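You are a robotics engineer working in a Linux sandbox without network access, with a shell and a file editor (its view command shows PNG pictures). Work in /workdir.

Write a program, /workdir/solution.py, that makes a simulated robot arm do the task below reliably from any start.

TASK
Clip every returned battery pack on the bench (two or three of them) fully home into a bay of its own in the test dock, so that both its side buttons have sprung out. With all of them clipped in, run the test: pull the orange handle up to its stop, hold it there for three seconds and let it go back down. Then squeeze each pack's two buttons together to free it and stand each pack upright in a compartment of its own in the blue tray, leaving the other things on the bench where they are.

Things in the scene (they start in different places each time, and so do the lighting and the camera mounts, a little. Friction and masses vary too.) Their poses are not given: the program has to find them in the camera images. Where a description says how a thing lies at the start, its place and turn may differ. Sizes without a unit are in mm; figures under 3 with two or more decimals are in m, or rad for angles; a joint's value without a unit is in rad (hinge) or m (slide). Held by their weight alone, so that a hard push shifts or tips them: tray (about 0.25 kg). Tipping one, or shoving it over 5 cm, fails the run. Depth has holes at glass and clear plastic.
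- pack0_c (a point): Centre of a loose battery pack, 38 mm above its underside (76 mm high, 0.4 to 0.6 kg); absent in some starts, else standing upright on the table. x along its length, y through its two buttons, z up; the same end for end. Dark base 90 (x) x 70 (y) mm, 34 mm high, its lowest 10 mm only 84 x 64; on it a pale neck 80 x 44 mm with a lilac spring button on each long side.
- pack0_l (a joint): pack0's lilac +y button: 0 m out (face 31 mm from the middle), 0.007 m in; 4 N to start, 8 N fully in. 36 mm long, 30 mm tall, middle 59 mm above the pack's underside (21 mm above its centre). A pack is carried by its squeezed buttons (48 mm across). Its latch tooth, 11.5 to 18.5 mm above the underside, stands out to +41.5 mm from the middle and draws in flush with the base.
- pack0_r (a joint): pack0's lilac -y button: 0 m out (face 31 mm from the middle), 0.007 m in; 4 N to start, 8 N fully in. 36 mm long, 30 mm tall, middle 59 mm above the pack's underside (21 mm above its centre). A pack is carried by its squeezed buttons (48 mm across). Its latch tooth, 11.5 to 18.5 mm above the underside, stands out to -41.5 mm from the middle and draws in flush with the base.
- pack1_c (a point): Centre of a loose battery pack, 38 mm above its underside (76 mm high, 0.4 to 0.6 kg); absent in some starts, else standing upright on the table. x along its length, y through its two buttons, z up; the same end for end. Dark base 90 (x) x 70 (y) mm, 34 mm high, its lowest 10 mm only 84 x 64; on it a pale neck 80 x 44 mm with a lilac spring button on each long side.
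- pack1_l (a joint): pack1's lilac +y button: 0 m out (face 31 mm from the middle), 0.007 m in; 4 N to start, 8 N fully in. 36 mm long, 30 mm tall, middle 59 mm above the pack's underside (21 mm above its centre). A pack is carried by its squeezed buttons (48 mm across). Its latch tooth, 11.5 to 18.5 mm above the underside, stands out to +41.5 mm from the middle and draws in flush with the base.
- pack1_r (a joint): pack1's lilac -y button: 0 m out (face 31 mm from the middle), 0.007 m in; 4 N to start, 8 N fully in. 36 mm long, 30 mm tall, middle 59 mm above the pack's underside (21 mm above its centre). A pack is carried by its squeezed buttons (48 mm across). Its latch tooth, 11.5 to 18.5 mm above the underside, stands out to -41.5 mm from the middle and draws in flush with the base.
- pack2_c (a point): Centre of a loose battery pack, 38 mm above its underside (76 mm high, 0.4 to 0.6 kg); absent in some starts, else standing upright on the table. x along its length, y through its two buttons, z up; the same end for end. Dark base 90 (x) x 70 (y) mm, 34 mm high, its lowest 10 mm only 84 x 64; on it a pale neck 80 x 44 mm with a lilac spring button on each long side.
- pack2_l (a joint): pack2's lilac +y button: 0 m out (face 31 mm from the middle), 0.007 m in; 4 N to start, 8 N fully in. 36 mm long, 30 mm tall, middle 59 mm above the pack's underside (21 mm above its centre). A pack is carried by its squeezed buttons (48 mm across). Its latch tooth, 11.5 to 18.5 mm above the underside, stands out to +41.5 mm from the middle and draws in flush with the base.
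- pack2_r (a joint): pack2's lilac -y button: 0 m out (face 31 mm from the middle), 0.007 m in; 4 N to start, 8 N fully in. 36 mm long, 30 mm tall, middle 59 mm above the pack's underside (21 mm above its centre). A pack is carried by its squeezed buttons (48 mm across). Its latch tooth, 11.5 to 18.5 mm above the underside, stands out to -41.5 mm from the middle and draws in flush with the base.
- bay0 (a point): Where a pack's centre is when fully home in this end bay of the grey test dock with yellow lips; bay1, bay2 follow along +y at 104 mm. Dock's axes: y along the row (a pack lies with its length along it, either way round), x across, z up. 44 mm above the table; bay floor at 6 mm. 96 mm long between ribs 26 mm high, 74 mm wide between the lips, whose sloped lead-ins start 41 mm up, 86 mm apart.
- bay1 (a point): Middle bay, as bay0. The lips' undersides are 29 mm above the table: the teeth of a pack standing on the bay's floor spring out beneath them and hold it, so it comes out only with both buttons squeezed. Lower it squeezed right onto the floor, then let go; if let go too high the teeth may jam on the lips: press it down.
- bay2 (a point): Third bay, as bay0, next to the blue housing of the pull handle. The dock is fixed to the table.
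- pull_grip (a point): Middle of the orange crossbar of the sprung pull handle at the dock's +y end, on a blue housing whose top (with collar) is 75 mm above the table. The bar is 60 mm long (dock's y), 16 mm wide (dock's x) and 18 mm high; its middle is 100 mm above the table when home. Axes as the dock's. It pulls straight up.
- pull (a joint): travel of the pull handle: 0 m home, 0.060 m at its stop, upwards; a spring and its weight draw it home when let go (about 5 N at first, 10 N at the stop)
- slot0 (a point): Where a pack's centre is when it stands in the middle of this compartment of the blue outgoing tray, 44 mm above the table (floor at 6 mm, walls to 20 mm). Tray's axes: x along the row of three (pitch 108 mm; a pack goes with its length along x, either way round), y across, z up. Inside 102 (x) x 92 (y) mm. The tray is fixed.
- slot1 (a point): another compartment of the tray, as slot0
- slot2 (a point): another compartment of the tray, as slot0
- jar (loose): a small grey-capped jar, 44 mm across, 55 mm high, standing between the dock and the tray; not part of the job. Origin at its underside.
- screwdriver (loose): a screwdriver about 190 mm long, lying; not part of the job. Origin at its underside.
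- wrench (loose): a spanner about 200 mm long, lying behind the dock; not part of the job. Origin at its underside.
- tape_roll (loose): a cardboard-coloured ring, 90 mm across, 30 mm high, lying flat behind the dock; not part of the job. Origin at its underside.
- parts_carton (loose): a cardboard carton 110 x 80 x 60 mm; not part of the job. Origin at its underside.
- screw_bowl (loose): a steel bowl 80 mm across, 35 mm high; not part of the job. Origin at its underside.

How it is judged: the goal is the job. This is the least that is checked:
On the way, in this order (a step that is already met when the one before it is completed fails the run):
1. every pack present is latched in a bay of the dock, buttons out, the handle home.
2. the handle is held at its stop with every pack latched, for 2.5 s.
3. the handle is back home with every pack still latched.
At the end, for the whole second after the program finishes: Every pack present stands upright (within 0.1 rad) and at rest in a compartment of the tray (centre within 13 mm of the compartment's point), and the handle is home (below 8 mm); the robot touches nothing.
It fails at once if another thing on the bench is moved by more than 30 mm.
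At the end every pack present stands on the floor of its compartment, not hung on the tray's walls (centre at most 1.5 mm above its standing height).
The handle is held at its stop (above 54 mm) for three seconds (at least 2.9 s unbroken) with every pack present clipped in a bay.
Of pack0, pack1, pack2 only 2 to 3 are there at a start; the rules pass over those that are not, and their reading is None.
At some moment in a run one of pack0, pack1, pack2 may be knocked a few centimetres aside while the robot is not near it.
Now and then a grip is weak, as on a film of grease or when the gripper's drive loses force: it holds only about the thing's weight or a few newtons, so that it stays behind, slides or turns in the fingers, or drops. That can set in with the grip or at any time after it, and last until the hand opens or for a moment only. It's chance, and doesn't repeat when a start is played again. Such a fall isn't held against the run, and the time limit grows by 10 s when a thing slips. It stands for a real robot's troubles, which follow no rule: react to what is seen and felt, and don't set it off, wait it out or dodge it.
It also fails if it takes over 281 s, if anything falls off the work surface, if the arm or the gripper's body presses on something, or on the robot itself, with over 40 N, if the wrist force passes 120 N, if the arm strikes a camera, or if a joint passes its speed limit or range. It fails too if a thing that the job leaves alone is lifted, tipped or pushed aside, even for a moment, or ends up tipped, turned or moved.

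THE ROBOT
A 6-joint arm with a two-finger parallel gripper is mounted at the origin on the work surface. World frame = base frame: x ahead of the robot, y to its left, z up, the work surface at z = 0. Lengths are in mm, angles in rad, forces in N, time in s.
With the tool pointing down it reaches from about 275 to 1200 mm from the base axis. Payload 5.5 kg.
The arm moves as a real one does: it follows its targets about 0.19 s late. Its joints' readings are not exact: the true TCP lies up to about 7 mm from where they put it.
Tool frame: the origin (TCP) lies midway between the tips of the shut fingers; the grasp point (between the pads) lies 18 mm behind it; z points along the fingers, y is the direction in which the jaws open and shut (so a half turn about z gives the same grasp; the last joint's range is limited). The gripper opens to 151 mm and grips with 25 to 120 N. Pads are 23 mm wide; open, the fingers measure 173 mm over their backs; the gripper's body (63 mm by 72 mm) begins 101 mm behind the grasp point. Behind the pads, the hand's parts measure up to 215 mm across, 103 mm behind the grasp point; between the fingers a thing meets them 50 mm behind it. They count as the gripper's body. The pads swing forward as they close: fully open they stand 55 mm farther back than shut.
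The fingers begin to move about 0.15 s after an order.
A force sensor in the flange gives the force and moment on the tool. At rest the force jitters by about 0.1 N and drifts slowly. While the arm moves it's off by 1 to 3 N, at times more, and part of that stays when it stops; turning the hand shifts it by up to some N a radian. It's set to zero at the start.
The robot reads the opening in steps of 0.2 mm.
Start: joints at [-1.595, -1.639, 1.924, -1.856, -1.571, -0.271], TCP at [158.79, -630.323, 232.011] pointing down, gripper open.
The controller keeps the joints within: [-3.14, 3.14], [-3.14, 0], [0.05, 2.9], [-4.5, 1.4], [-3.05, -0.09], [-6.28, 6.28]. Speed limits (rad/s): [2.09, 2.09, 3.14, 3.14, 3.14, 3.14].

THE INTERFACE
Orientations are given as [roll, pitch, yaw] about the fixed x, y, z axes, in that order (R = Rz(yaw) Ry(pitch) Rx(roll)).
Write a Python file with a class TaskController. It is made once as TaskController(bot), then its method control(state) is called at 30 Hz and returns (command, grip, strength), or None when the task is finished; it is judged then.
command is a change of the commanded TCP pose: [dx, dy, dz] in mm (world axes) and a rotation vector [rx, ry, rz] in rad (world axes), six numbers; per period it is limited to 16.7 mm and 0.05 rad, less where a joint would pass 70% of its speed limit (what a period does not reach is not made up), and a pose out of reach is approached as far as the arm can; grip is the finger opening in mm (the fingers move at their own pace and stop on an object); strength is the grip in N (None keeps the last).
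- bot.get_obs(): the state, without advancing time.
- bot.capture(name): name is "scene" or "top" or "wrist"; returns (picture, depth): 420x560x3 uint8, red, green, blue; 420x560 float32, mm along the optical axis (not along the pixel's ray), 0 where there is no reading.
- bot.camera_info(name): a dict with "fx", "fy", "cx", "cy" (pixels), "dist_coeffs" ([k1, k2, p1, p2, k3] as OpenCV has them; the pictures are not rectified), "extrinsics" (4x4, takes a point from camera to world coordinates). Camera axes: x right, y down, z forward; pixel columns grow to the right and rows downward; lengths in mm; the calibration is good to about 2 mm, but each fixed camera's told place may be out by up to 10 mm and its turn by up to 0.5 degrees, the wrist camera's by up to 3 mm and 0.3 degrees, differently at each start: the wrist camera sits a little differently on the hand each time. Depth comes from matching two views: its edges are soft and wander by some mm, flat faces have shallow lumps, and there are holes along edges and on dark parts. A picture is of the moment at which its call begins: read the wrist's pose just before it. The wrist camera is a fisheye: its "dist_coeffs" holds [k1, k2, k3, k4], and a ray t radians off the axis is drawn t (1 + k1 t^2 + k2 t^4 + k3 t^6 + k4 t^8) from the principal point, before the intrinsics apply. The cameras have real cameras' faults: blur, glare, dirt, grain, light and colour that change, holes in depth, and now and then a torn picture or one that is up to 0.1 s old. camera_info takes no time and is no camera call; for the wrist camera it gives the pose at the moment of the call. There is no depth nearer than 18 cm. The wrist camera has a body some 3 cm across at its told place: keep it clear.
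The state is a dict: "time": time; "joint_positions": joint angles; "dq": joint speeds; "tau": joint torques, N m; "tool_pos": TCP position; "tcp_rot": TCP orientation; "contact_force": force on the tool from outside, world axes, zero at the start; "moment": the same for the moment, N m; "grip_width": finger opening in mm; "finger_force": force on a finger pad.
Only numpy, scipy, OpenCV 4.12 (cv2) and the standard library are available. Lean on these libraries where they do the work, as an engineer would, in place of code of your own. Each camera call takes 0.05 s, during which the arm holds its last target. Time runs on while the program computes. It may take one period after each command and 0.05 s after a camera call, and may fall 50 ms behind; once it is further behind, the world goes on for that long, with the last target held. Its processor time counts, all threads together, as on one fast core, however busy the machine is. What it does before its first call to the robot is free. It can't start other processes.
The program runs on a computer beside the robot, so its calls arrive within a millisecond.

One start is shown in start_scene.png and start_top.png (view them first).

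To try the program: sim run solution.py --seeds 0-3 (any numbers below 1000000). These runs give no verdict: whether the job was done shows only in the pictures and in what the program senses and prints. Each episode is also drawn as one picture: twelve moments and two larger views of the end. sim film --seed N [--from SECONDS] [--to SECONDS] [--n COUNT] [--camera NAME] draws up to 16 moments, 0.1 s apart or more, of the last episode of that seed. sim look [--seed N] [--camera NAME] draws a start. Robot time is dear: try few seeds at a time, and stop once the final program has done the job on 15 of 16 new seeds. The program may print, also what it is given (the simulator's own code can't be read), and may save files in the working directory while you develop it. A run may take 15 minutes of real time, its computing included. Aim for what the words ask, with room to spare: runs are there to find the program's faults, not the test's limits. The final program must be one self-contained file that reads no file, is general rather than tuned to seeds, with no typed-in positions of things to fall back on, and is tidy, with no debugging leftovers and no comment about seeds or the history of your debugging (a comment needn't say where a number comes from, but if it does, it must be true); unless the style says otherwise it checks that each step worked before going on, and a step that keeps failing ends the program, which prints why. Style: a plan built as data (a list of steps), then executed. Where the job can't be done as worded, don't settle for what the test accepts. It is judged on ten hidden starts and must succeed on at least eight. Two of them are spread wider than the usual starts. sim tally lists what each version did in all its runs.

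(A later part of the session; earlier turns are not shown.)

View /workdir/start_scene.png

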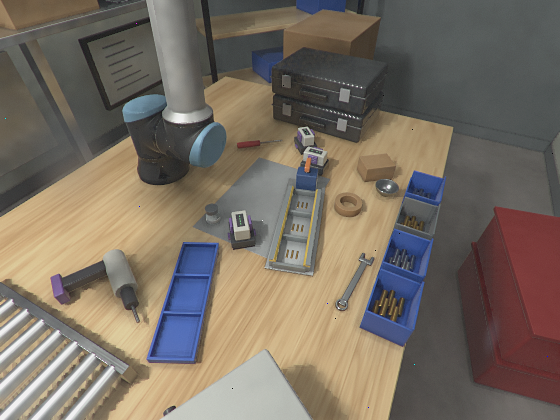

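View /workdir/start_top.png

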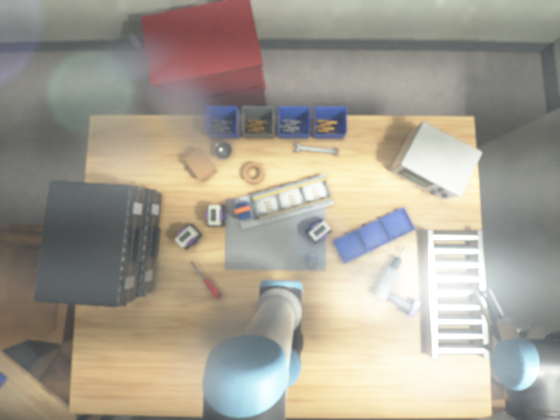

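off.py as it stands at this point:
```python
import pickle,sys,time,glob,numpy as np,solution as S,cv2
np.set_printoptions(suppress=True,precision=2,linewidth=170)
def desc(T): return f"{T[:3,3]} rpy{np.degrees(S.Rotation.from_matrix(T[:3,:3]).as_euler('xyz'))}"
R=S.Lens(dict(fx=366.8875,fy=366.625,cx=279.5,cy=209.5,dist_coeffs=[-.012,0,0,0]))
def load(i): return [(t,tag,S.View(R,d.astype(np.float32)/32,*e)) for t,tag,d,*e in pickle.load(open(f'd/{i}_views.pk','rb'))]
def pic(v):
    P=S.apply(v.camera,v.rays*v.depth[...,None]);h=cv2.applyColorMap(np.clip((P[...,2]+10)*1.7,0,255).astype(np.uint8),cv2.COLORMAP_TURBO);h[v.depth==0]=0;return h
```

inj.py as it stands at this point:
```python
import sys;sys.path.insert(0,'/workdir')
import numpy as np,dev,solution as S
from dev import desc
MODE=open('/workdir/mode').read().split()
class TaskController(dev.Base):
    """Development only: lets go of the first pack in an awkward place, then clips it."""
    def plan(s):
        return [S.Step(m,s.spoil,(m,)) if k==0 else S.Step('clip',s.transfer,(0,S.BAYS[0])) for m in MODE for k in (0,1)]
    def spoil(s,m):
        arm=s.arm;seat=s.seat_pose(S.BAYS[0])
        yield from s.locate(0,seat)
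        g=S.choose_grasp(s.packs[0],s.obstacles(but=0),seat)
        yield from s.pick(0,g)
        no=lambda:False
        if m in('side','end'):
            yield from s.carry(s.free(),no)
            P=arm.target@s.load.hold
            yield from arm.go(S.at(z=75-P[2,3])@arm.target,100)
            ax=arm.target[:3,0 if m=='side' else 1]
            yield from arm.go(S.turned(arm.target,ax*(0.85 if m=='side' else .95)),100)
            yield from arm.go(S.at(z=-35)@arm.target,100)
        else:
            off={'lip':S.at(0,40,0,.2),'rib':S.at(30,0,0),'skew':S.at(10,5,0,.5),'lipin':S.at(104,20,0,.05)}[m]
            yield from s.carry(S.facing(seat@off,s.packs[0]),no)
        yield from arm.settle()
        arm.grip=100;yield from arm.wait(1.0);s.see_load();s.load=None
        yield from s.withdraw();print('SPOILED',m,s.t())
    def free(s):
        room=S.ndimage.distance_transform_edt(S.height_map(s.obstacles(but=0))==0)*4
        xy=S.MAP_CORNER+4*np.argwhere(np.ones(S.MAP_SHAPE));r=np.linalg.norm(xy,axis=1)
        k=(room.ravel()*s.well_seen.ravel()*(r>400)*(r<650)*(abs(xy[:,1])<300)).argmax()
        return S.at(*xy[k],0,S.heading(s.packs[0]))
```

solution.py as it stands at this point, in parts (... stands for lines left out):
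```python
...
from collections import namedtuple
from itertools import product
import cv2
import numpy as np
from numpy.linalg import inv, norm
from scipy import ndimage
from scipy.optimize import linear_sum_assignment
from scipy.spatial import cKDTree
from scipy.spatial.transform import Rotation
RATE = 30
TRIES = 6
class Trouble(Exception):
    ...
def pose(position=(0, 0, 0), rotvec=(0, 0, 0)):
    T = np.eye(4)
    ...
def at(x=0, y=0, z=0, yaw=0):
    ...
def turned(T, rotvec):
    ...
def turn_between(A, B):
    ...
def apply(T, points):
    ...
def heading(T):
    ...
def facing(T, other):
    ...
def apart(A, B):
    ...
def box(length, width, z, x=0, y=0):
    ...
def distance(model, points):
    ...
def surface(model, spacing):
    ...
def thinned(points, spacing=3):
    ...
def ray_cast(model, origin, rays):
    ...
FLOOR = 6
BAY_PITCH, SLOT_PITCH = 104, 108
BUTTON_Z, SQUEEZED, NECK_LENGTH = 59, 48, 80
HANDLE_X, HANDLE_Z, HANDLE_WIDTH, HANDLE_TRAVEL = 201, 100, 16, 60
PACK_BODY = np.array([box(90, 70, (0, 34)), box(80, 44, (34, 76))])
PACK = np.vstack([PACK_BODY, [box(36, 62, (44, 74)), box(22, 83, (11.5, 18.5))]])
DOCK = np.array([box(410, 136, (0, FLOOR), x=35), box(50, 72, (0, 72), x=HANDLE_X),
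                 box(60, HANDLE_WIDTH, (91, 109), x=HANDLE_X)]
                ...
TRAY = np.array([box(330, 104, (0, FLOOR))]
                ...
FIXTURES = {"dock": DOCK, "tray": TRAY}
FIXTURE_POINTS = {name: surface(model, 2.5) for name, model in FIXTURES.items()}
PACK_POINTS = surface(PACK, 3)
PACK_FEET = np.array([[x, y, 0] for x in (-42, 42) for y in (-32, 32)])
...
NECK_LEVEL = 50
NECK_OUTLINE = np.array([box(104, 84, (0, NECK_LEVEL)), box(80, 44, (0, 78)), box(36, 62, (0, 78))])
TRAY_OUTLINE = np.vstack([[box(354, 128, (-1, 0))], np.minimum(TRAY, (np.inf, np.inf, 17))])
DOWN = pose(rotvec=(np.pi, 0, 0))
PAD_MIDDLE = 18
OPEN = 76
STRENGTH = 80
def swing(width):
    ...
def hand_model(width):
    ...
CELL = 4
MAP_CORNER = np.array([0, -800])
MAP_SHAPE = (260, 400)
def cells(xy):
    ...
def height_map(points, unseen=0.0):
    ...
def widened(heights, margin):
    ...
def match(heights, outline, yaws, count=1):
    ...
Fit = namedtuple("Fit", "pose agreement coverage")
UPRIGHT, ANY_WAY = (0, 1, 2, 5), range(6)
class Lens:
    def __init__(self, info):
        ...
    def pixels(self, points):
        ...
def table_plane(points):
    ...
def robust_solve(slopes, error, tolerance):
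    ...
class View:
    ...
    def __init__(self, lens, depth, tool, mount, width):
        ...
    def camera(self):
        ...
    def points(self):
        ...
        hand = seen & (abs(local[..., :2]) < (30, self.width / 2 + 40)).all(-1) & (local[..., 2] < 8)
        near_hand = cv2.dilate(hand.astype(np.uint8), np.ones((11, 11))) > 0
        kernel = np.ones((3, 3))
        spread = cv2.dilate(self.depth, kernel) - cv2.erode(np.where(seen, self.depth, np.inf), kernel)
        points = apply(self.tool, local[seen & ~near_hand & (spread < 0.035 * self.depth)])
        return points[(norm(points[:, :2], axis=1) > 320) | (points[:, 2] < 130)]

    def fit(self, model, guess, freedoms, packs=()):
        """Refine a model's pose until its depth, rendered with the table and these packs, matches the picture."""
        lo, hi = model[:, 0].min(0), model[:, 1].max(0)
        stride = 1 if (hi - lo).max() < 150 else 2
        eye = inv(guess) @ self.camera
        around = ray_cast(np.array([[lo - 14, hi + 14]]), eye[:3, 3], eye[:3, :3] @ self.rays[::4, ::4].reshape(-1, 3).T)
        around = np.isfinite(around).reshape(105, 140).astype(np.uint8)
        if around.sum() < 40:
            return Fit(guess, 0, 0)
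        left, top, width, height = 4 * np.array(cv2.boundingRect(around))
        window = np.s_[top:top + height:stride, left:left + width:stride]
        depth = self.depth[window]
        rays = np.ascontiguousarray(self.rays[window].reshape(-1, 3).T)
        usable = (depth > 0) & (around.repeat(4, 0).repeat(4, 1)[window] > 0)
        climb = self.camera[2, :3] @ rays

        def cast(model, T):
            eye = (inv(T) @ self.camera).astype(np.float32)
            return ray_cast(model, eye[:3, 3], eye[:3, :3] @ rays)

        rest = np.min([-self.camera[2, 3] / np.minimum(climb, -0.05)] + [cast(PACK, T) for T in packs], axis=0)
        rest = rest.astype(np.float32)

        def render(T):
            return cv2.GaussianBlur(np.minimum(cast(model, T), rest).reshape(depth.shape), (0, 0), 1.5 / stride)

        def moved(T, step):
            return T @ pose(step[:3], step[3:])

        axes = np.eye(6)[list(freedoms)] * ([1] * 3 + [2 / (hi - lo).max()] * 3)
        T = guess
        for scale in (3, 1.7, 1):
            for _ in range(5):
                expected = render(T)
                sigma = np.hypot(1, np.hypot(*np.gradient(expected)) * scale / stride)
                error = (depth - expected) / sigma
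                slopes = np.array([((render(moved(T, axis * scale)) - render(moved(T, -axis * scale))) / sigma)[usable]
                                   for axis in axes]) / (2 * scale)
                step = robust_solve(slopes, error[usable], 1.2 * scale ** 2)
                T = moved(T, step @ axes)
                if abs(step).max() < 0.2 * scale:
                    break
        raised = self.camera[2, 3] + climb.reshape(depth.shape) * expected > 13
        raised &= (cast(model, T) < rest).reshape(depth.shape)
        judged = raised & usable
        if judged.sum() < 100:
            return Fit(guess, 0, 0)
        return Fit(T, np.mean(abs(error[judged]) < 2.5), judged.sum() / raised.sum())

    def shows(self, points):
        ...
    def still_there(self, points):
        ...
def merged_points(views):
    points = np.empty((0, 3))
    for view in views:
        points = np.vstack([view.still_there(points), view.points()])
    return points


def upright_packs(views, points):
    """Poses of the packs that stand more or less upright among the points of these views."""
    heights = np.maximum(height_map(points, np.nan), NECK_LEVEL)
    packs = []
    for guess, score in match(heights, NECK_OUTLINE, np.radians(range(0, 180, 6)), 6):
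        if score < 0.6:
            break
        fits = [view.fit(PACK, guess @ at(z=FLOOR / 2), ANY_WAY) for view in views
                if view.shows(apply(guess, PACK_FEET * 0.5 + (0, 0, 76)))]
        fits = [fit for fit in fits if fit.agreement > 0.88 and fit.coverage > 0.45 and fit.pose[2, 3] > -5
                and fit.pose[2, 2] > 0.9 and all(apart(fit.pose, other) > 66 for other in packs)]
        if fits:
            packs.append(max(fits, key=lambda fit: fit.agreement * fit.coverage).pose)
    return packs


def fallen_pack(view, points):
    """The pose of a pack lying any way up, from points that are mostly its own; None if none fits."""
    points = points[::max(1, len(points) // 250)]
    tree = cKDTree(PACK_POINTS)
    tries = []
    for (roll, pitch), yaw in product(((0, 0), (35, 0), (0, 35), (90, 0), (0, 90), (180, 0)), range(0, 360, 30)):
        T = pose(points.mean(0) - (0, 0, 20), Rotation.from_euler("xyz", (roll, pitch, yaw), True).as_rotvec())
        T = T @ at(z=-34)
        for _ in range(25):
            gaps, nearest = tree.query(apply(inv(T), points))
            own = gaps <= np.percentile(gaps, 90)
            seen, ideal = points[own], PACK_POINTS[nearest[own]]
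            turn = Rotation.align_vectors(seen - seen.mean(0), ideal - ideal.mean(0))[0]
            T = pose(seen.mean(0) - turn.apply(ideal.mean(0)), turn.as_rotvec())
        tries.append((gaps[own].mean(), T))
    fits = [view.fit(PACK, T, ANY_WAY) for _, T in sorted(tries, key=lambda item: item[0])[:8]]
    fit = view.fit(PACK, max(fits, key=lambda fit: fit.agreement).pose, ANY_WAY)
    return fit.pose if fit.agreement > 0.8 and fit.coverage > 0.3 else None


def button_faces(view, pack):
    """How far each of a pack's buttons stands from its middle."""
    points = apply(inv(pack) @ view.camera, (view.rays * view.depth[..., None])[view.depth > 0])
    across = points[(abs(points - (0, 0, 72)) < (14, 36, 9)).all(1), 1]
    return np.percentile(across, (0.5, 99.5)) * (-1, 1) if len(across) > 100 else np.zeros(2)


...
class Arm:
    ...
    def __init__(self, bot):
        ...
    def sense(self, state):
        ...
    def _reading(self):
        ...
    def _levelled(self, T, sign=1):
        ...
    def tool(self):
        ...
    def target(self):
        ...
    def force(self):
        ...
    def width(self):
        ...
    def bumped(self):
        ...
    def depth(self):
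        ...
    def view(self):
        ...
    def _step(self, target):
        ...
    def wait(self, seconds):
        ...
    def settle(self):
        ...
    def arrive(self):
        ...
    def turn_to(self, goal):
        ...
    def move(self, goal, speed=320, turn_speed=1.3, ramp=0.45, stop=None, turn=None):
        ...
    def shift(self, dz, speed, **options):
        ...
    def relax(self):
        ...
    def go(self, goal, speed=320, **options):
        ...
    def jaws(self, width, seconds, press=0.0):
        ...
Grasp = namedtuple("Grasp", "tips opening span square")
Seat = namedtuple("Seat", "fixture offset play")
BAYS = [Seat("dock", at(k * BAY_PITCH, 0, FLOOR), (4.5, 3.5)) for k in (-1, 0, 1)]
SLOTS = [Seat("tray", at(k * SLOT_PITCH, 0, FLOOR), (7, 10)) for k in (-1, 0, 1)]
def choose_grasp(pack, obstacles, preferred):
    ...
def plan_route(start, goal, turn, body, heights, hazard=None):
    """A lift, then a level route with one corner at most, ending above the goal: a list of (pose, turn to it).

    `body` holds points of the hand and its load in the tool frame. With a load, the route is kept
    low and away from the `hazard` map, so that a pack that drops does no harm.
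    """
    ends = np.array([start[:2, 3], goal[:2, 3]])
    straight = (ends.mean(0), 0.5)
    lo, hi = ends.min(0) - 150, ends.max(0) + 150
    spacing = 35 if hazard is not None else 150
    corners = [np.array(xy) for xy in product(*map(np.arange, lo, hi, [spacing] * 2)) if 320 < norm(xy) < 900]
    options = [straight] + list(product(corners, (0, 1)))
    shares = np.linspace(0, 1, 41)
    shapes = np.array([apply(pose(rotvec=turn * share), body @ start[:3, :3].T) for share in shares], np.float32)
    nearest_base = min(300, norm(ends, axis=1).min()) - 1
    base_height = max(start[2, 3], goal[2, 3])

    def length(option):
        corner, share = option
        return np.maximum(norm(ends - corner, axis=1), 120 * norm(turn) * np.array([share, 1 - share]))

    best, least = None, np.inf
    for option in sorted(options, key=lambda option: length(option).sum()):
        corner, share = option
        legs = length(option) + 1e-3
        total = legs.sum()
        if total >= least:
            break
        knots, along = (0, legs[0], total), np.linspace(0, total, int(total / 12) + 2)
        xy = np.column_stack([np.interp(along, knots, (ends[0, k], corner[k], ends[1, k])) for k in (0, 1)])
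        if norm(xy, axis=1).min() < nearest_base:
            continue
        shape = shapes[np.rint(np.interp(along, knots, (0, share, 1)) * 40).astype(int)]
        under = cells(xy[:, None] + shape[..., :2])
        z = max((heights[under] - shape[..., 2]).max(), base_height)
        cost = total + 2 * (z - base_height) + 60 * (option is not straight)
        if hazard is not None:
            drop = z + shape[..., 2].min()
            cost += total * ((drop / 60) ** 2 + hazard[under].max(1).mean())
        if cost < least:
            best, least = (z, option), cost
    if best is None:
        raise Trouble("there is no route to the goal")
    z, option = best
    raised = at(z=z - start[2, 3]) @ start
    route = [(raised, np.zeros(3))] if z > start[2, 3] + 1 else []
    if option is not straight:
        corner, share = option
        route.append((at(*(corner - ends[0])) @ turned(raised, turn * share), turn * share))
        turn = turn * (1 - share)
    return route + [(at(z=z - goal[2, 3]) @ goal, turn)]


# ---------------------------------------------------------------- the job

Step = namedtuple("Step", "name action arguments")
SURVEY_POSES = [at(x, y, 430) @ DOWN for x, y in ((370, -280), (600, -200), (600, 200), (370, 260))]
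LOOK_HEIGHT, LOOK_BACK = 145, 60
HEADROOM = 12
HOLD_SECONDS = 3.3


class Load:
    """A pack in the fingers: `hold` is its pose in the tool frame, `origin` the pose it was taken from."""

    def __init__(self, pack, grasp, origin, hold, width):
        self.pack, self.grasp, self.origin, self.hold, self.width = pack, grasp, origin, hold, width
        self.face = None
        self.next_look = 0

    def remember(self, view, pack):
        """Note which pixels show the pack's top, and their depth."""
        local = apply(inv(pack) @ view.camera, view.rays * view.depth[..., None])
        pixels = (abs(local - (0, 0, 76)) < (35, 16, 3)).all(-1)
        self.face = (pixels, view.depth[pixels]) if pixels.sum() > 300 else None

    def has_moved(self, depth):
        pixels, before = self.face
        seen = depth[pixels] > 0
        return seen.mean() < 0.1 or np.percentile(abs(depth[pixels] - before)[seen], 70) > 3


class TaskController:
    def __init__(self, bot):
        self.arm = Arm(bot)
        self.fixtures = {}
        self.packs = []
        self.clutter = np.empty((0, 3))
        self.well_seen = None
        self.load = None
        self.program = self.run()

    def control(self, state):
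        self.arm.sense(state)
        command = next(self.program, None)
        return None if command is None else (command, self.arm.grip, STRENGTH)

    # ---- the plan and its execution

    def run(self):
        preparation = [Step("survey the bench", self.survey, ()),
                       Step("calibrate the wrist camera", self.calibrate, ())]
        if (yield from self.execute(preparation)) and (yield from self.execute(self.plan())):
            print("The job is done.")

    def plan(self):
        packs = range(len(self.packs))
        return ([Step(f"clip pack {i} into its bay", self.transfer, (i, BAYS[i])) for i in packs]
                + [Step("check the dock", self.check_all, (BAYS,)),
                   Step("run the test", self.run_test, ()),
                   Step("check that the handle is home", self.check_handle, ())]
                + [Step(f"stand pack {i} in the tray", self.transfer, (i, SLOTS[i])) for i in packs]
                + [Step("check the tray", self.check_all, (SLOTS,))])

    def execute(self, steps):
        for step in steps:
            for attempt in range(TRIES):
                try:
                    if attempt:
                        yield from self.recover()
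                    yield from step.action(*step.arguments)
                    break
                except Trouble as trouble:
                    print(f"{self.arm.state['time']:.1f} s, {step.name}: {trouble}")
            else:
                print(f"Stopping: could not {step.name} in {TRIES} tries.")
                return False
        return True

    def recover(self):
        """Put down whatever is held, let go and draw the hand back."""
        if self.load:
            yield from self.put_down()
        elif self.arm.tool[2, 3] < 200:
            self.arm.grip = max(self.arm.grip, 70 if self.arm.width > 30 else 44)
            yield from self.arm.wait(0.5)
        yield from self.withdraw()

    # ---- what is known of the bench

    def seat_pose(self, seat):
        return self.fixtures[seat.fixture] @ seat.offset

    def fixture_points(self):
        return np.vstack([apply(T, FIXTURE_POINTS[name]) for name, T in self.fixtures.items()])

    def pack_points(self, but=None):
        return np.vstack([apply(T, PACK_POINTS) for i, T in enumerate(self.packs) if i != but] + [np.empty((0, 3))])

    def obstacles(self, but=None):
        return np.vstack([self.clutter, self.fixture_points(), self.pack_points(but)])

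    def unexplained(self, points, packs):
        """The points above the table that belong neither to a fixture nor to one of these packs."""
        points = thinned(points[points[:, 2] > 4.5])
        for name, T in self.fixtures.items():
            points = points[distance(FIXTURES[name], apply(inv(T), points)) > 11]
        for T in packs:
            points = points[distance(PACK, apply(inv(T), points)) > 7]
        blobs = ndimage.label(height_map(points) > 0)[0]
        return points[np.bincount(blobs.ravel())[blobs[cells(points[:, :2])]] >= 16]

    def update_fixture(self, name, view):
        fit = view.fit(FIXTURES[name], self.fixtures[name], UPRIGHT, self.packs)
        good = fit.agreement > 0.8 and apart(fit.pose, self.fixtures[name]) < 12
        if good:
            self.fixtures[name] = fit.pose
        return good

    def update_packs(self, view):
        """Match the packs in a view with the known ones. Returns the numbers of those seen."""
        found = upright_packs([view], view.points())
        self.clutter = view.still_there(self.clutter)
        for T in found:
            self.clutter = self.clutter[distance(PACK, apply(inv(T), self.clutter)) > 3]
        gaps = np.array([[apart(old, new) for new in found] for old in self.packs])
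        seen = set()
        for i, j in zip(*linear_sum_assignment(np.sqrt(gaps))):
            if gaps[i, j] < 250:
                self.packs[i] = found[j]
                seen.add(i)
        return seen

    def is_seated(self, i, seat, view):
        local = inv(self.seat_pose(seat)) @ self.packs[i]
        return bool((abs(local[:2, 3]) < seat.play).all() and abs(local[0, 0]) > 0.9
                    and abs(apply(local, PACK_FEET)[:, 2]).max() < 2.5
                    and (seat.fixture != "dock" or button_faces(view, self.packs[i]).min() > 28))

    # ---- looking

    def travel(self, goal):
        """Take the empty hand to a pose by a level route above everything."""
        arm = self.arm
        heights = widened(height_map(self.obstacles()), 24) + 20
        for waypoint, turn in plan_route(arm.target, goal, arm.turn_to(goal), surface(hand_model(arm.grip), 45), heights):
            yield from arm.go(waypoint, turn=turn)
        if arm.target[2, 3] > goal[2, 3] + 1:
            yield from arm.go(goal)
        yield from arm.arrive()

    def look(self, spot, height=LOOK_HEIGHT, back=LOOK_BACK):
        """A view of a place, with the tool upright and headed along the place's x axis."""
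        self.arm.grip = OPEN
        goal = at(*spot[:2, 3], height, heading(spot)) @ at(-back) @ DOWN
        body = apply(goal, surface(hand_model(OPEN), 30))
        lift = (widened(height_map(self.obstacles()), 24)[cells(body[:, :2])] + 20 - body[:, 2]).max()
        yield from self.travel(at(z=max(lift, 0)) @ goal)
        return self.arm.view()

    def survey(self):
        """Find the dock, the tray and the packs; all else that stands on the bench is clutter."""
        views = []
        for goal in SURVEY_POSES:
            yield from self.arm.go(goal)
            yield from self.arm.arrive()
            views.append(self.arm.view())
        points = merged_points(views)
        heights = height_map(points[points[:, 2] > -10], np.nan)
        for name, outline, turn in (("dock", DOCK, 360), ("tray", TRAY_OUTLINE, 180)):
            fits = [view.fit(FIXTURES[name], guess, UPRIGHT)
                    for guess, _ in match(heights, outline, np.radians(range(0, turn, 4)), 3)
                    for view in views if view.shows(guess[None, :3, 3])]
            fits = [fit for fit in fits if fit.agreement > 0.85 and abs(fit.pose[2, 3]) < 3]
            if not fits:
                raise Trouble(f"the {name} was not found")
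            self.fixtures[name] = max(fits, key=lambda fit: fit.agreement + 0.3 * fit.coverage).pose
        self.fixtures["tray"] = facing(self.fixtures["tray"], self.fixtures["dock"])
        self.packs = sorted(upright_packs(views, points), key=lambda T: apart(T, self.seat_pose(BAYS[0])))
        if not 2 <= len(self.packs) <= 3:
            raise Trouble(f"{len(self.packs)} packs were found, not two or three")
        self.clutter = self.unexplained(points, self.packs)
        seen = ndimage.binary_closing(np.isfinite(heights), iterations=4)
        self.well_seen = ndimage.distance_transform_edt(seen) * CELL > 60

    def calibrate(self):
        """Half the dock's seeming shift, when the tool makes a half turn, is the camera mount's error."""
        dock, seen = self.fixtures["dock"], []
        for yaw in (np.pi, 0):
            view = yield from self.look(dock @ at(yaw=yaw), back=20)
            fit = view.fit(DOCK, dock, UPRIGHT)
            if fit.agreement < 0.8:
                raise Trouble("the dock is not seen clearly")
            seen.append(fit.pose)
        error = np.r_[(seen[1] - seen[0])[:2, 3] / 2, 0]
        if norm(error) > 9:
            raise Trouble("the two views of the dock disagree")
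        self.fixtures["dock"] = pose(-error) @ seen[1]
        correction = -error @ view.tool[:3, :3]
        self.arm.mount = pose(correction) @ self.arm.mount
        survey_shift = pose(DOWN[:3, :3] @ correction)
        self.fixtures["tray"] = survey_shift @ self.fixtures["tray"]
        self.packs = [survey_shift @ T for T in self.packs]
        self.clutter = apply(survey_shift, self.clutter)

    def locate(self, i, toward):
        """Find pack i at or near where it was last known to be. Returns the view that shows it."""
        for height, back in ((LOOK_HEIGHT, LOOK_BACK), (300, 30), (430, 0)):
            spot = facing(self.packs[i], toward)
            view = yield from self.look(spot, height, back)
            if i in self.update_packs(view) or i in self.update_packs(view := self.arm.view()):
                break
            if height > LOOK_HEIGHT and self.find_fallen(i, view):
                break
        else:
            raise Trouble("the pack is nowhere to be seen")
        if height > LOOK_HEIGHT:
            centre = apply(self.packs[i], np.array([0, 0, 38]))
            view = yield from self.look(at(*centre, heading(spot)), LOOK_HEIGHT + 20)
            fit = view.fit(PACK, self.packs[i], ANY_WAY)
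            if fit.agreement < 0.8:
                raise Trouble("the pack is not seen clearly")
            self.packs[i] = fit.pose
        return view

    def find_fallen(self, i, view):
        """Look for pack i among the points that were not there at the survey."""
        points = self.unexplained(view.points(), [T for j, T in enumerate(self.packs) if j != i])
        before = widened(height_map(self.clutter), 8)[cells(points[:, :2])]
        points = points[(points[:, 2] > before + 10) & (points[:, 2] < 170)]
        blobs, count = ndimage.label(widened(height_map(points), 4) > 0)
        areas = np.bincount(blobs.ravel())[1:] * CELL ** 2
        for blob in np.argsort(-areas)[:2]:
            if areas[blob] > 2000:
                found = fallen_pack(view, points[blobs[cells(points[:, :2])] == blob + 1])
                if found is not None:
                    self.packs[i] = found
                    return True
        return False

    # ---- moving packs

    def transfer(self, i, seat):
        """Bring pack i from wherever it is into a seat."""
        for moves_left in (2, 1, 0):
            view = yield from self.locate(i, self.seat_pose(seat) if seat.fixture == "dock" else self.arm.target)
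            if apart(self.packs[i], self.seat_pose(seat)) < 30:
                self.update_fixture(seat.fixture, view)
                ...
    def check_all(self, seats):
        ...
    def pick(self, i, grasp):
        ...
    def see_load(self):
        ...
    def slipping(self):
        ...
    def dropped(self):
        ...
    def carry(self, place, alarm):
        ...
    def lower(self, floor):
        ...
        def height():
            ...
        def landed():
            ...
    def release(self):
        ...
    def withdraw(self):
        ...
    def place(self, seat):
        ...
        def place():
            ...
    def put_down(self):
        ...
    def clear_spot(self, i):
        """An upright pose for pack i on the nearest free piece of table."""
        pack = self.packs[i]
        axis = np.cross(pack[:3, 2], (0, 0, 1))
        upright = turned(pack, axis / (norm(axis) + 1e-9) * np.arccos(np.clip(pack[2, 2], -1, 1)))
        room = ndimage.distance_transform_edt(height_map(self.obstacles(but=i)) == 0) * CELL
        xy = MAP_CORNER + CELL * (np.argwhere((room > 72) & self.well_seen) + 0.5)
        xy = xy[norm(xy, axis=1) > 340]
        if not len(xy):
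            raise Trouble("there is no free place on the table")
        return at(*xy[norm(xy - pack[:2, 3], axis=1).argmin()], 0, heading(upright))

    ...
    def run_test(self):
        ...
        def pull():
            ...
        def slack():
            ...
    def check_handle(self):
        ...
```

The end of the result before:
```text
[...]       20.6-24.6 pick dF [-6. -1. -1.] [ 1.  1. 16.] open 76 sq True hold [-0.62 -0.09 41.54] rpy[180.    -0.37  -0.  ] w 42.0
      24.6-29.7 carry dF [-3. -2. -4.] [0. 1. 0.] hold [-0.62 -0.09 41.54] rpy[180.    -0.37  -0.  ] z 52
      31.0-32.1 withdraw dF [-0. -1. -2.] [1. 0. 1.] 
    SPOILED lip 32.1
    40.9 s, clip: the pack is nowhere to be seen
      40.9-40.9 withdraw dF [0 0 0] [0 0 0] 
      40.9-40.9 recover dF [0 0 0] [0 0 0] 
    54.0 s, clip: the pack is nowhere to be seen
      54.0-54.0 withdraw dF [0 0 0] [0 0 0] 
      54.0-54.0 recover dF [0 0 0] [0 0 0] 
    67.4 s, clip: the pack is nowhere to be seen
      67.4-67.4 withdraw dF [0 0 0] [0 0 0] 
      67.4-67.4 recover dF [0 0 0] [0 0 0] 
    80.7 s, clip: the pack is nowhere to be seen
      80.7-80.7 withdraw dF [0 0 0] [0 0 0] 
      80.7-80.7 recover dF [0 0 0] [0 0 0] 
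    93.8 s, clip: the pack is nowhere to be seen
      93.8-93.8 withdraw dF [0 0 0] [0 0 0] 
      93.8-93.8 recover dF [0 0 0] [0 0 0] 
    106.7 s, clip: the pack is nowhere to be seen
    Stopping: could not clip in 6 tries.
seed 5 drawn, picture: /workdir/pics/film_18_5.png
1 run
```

```bash
cd /workdir; sim film --seed 5 --from 29.5 --to 33 --n 8 --camera wrist; cat > o3.py <<'E'
from off import *
Vs=load(sys.argv[1]);print([(t,g) for t,g,v in Vs])
cv2.imwrite('a.png',np.hstack([pic(v) for t,tag,v in Vs if float(sys.argv[2])<t<float(sys.argv[3])][::2]))
E
python3 o3.py 075126 32 41
```

View /workdir/a.png

View /workdir/pics/film_18_5.png

```text
picture: /workdir/pics/part_0_5.png
[(2.3, 'survey'), (4.0, 'survey'), (6.2, 'survey'), (7.8, 'survey'), (15.6, 'calibrate'), (18.9, 'calibrate'), (20.6, 'locate'), (24.6, 'pick'), (31.0, 'carry'), (33.1, 'locate'), (33.4, 'locate'), (35.5, 'locate'), (35.8, 'locate'), (40.6, 'locate'), (40.9, 'locate'), (46.2, 'locate'), (46.4, 'locate'), (48.5, 'locate'), (48.9, 'locate'), (53.7, 'locate'), (54.0, 'locate'), (59.3, 'locate'), (59.5, 'locate'), (61.7, 'locate'), (62.0, 'locate'), (67.1, 'locate'), (67.4, 'locate'), (72.7, 'locate'), (72.9, 'locate'), (75.0, 'locate'), (75.3, 'locate'), (80.4, 'locate'), (80.7, 'locate'), (86.0, 'locate'), (86.2, 'locate'), (88.3, 'locate'), (88.6, 'locate'), (93.5, 'locate'), (93.8, 'locate'), (99.0, 'locate'), (99.2, 'locate'), (101.3, 'locate'), (101.6, 'locate'), (106.4, 'locate'), (106.7, 'locate')]
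```

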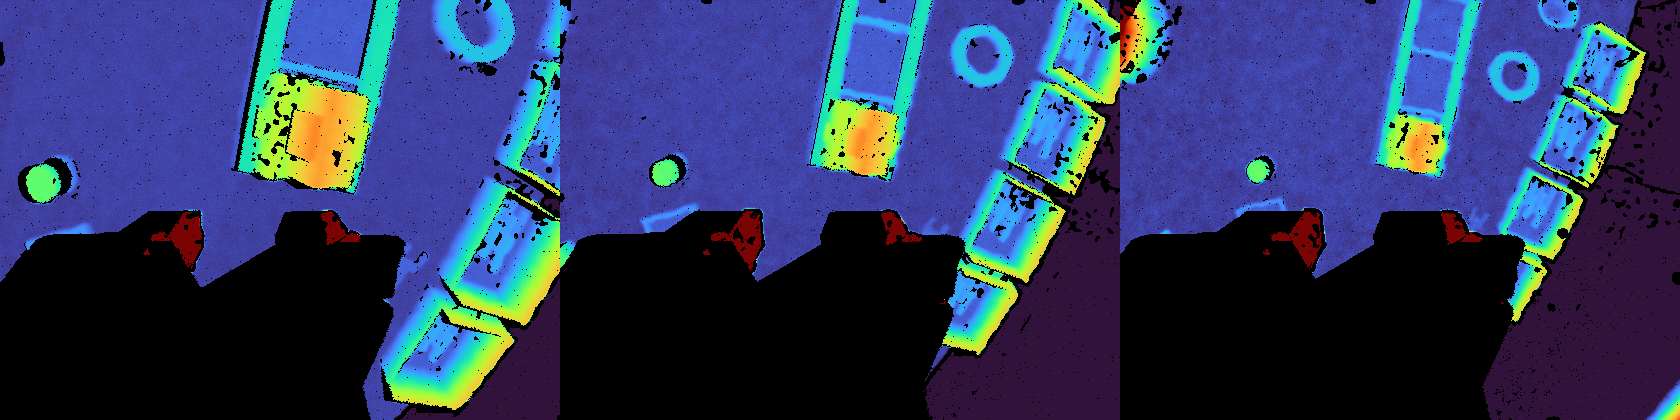

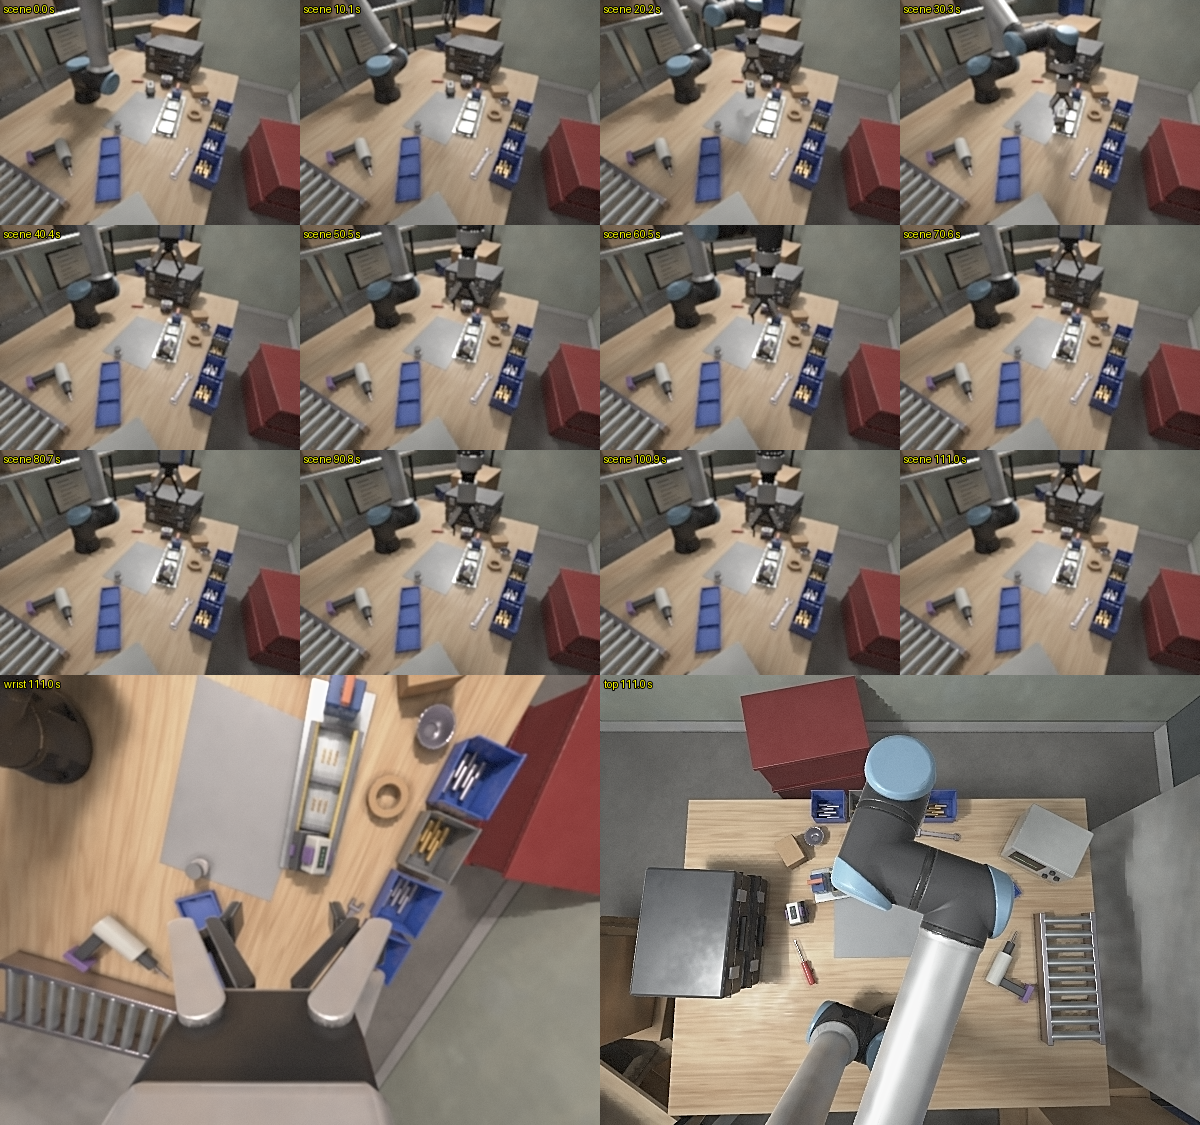

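```bash
cd /workdir; cat > o4.py <<'E'
from off import *
Vs=load('075126')
c=S.TaskController.__new__(S.TaskController);c.fixtures={'dock':S.at(612.8,85.91,-.43,np.radians(99.65))};c.packs=[S.at()]
views=[v for t,tag,v in Vs if tag=='survey'];c.clutter=c.unexplained(S.merged_points(views),[])
of=S.View.fit
def fit(s,m,g,*a):
    f=of(s,m,g,*a);print('   ',desc(S.inv(c.fixtures['dock'])@g),'->',desc(S.inv(c.fixtures['dock'])@f.pose),'%.2f %.2f'%f[1:]);return f
S.View.fit=fit
for t,tag,v in Vs:
    if t in(33.4,35.8):
        t0=time.time();print(t,c.find_fallen(0,v),time.time()-t0)
E
python3 o4.py
```

```text
    [-204.87 -301.12   44.94] rpy[ 88.57   0.11 173.32] -> [-220.35 -336.49   77.86] rpy[167.3    7.66 170.73] 0.66 0.90
    [-206.57 -301.26   44.15] rpy[ 91.35   3.59 165.58] -> [-218.85 -337.33   78.66] rpy[166.29  18.65 170.73] 0.66 0.91
    [-201.43 -303.3    40.68] rpy[ 83.58  -0.26 177.69] -> [-215.51 -337.49   78.42] rpy[167.35  14.98 171.42] 0.66 0.91
    [-196.01 -265.52   65.47] rpy[-166.94   -8.61  171.58] -> [-198.74 -302.19   51.15] rpy[-90.69  11.18 170.25] 0.87 0.89
    [-196.01 -265.52   65.47] rpy[166.94   8.61  -8.42] -> [-198.74 -302.19   51.15] rpy[ 90.69 -11.18  -9.75] 0.87 0.89
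    [-196.43 -265.37   66.14] rpy[-166.75   -7.8   171.31] -> [-199.1  -302.13   51.38] rpy[-90.86  12.99 170.18] 0.87 0.89
    [-196.43 -265.37   66.14] rpy[166.75   7.8   -8.69] -> [-199.1  -302.13   51.38] rpy[ 90.86 -12.99  -9.82] 0.87 0.89
    [-191.63 -268.9    10.69] rpy[ -9.1   15.16 173.71] -> [-191.61 -342.23   13.63] rpy[ 14.83  17.06 172.22] 0.60 0.90
    [-198.74 -302.19   51.15] rpy[-90.69  11.18 170.25] -> [-199.1  -302.16   51.53] rpy[-90.75  16.47 170.15] 0.84 0.92
33.4 True 1.49674654006958
    [-226.11 -258.23   62.1 ] rpy[123.57  22.3  -42.43] -> [-235.05 -273.77   42.92] rpy[ 95.62  -8.52 -70.04] 0.23 0.84
    [-226.1  -258.2    62.07] rpy[123.53  22.29 -42.43] -> [-235.25 -273.22   43.02] rpy[ 95.74  -6.79 -67.88] 0.23 0.84
    [-231.29 -305.74   25.15] rpy[  61.49   29.22 -154.33] -> [-256.22 -332.74   37.73] rpy[  83.65    7.02 -155.15] 0.23 0.80
    [-230.85 -304.44   23.45] rpy[  59.51   28.11 -153.89] -> [-254.82 -333.34   36.98] rpy[  81.16    4.91 -153.21] 0.24 0.79
    [-230.87 -303.56   22.66] rpy[  58.47   28.36 -154.08] -> [-259.24 -331.7    38.25] rpy[  85.24    9.19 -158.9 ] 0.22 0.81
    [-230.87 -303.56   22.66] rpy[  58.47   28.36 -154.08] -> [-259.24 -331.7    38.25] rpy[  85.24    9.19 -158.9 ] 0.22 0.81
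    [-230.87 -303.56   22.66] rpy[  58.47   28.36 -154.08] -> [-259.24 -331.7    38.25] rpy[  85.24    9.19 -158.9 ] 0.22 0.81
    [-275.26 -290.82   13.56] rpy[ 52.17 -19.93 135.31] -> [-297.62 -321.68   36.43] rpy[ 77.69  -8.59 124.36] 0.28 0.72
    [-297.62 -321.68   36.43] rpy[ 77.69  -8.59 124.36] -> [-296.18 -319.1    33.01] rpy[ 73.95 -12.71 123.41] 0.24 0.84
    [  -7.9  -295.49   56.32] rpy[108.56 -23.1   23.72] -> [   3.86 -318.15   39.73] rpy[ 91.3  -27.76  35.33] 0.26 0.77
    [  -7.88 -295.5    56.28] rpy[108.53 -23.12  23.72] -> [   4.27 -318.11   38.99] rpy[ 91.75 -28.73  35.61] 0.26 0.77
    [  30.8  -303.58   34.94] rpy[ 74.9   18.74 -51.53] -> [  45.02 -337.46   21.23] rpy[ 15.77 -56.11   5.97] 0.28 0.77
    [  33.73 -302.91   40.1 ] rpy[ 87.01  17.59 -50.36] -> [  47.38 -334.84   20.07] rpy[ 15.86 -57.19   8.37] 0.27 0.78
    [  26.28 -357.5    29.03] rpy[  70.03   14.09 -152.16] -> [  24.27 -370.78   42.44] rpy[ 118.6    27.9  -172.38] 0.31 0.80
    [  34.11 -302.87   41.31] rpy[ 89.13  17.18 -50.12] -> [  55.85 -319.65   26.12] rpy[ 59.06 -73.57 -22.51] 0.31 0.78
    [  26.35 -355.15   22.21] rpy[  64.22    6.56 -148.82] -> [  48.62 -386.97   38.53] rpy[  83.4     7.81 -148.75] 0.30 0.78
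    [  26.27 -355.24   22.31] rpy[  64.33    6.42 -148.81] -> [  26.4  -371.99   43.13] rpy[ 113.56   24.62 -170.83] 0.29 0.76
    [  24.27 -370.78   42.44] rpy[ 118.6    27.9  -172.38] -> [  26.35 -369.99   39.84] rpy[ 115.94   30.9  -171.82] 0.30 0.80
35.8 False 2.5239510536193848
```

```bash
cd /workdir; cat > ed.py <<'E'
s=open('solution.py').read()
def rep(a,b,n=1):
    global s
    assert s.count(a)==n,(s.count(a),a)
    s=s.replace(a,b)
def block(a,b,new):
    global s
    i=s.index(a);j=s.index(b,i);s=s[:i]+new+s[j:]
def save(): open('solution.py','w').write(s)
E
python3 - <<'E'
from ed import *
rep("freedoms, packs=()):","freedoms, others=()):")
rep("rendered with the table and these packs, matches the picture.","rendered with the table and the other (model, pose)s, fits.")
rep("[cast(PACK, T) for T in packs]","[cast(*other) for other in others]")
rep("def upright_packs(views, points):","def upright_packs(views, points, fixtures):")
rep("guess @ at(z=FLOOR / 2), ANY_WAY)","guess @ at(z=FLOOR / 2), ANY_WAY, fixtures)")
rep("def fallen_pack(view, points):","def fallen_pack(view, points, fixtures):")
block("    fits = [view.fit(PACK, T, ANY_WAY) for _, T","def button_faces",'''    guesses = []
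    for _, T in sorted(tries, key=lambda item: item[0]):
        if all(norm((T - other)[:3, 2]) > 0.25 or abs(T[:3, 0] @ other[:3, 0]) < 0.95 for other in guesses):
            guesses.append(T)
    fit = max((view.fit(PACK, T, ANY_WAY, fixtures) for T in guesses[:5]), key=lambda fit: fit.agreement)
    return fit.pose if fit.agreement > 0.88 and fit.coverage > 0.5 else None


''')
rep('''    def fixture_points(self):''','''    def fixture_models(self):
        return [(FIXTURES[name], T) for name, T in self.fixtures.items()]

    def fixture_points(self):''')
rep('''        for name, T in self.fixtures.items():
            points = points[distance(FIXTURES[name], apply(inv(T), points)) > 11]''','''        for model, T in self.fixture_models():
            points = points[distance(model, apply(inv(T), points)) > 11]''')
rep("UPRIGHT, self.packs)","UPRIGHT, [(PACK, T) for T in self.packs])")
rep("upright_packs([view], view.points())","upright_packs([view], view.points(), self.fixture_models())")
rep("        self.packs = sorted(upright_packs(views, points), key=lambda T: apart(T, self.seat_pose(BAYS[0])))","        self.packs = sorted(upright_packs(views, points, self.fixture_models()),\n                            key=lambda T: apart(T, self.seat_pose(BAYS[0])))")
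rep("self.well_seen = ndimage.distance_transform_edt(seen) * CELL > 60","self.inland = ndimage.distance_transform_edt(seen) * CELL")
rep("        self.well_seen = None\n","        self.inland = None  # for each cell of the map, how far it lies inside the surveyed area\n")
rep("& self.well_seen)","& (self.inland > 60))")
block("    def locate(self","    # ---- moving packs",'''    def locate(self, i, toward):
        """Find pack i at or near where it was last known to be. Returns a close view of it."""
        spot = facing(self.packs[i], toward)
        for height, back in ((LOOK_HEIGHT, LOOK_BACK), (280, 30), (430, 0)):
            view = yield from self.look(spot, height, back)
            if i in self.update_packs(view) or i in self.update_packs(view := self.arm.view()):
                if height == LOOK_HEIGHT:
                    return view
                break
            if self.find_fallen(i, view):
                break
        else:
            raise Trouble("the pack is nowhere to be seen")
        centre = apply(self.packs[i], np.array([0, 0, 38]))
        view = yield from self.look(at(*centre, heading(spot)))
        fit = view.fit(PACK, self.packs[i], ANY_WAY, self.fixture_models())
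        if fit.agreement < 0.85:
            raise Trouble("the pack is not seen clearly")
        self.packs[i] = fit.pose
        return view

    def find_fallen(self, i, view):
        """Look for pack i among the points that were not there at the survey."""
        points = self.unexplained(view.points(), [T for j, T in enumerate(self.packs) if j != i])
        under = cells(points[:, :2])
        new = points[:, 2] > widened(height_map(self.clutter), 8)[under] + 10
        points = points[new & (points[:, 2] < 170) & (self.inland[under] > 30)]
        labels = ndimage.label(widened(height_map(points), 4) > 0)[0]
        areas = np.bincount(labels.ravel()) * CELL ** 2
        blobs = [points[labels[cells(points[:, :2])] == k] for k in range(1, len(areas)) if areas[k] > 2500]
        for blob in sorted(blobs, key=lambda blob: norm(blob.mean(0) - self.packs[i][:3, 3]))[:2]:
            found = fallen_pack(view, blob, self.fixture_models())
            if found is not None:
                self.packs[i] = found
                return True
        return False

''')
save()
E
sed -i 's/s.well_seen.ravel()/(s.inland>60).ravel()/' inj.py
sed -i 's/c.clutter=c.unexplained(S.merged_points(views),\[\])/P=S.merged_points(views);c.clutter=c.unexplained(P,[]);c.packs=[S.at(600,-20,50)];c.inland=S.ndimage.distance_transform_edt(S.ndimage.binary_closing(np.isfinite(S.height_map(P,np.nan)),iterations=4))*4/' o4.py; python3 o4.py
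```

```text
    [-106.45   21.92   25.78] rpy[36.21 -3.39  6.96] -> [-107.12   20.03   24.49] rpy[36.07  0.03  1.41] 0.96 0.87
    [-97.27  18.07  22.91] rpy[ 16.96  32.65 -60.94] -> [-101.59   12.69   19.09] rpy[  2.4   35.56 -84.86] 0.61 0.88
    [-109.55   13.94   20.51] rpy[ -16.13   22.35 -137.25] -> [-113.13   16.4    22.04] rpy[ -23.14   29.19 -128.66] 0.51 0.86
    [-111.77  -38.28   69.87] rpy[112.7    1.45 175.72] -> [-106.99  -33.45   70.76] rpy[120.4    0.98 179.74] 0.43 0.87
    [-103.05   19.11   23.86] rpy[  0.57  32.36 -89.81] -> [-102.48   11.99   18.84] rpy[  0.87  35.15 -87.97] 0.63 0.89
33.4 True 1.4148592948913574
    [-107.09   21.77   25.32] rpy[36.17 -0.13  5.36] -> [-106.56   20.46   24.35] rpy[35.6   0.33  1.75] 0.98 0.95
    [-97.3   19.42  23.17] rpy[ 16.38  34.79 -63.95] -> [-101.7    12.83   18.74] rpy[  2.73  34.85 -85.9 ] 0.67 0.96
    [-110.07   17.33   22.66] rpy[ -22.72   24.81 -135.63] -> [-111.83   17.02   21.52] rpy[ -20.12   32.97 -121.86] 0.59 0.96
    [-101.44   17.96   22.49] rpy[ 23.57  22.97 -33.13] -> [-106.54   20.45   24.35] rpy[35.57  0.33  1.68] 0.98 0.95
    [-98.24 -34.7   69.98] rpy[ 111.79   -4.96 -171.37] -> [-103.96  -33.11   70.34] rpy[ 119.69   -0.99 -179.15] 0.51 0.94
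35.8 True 1.105036735534668
```

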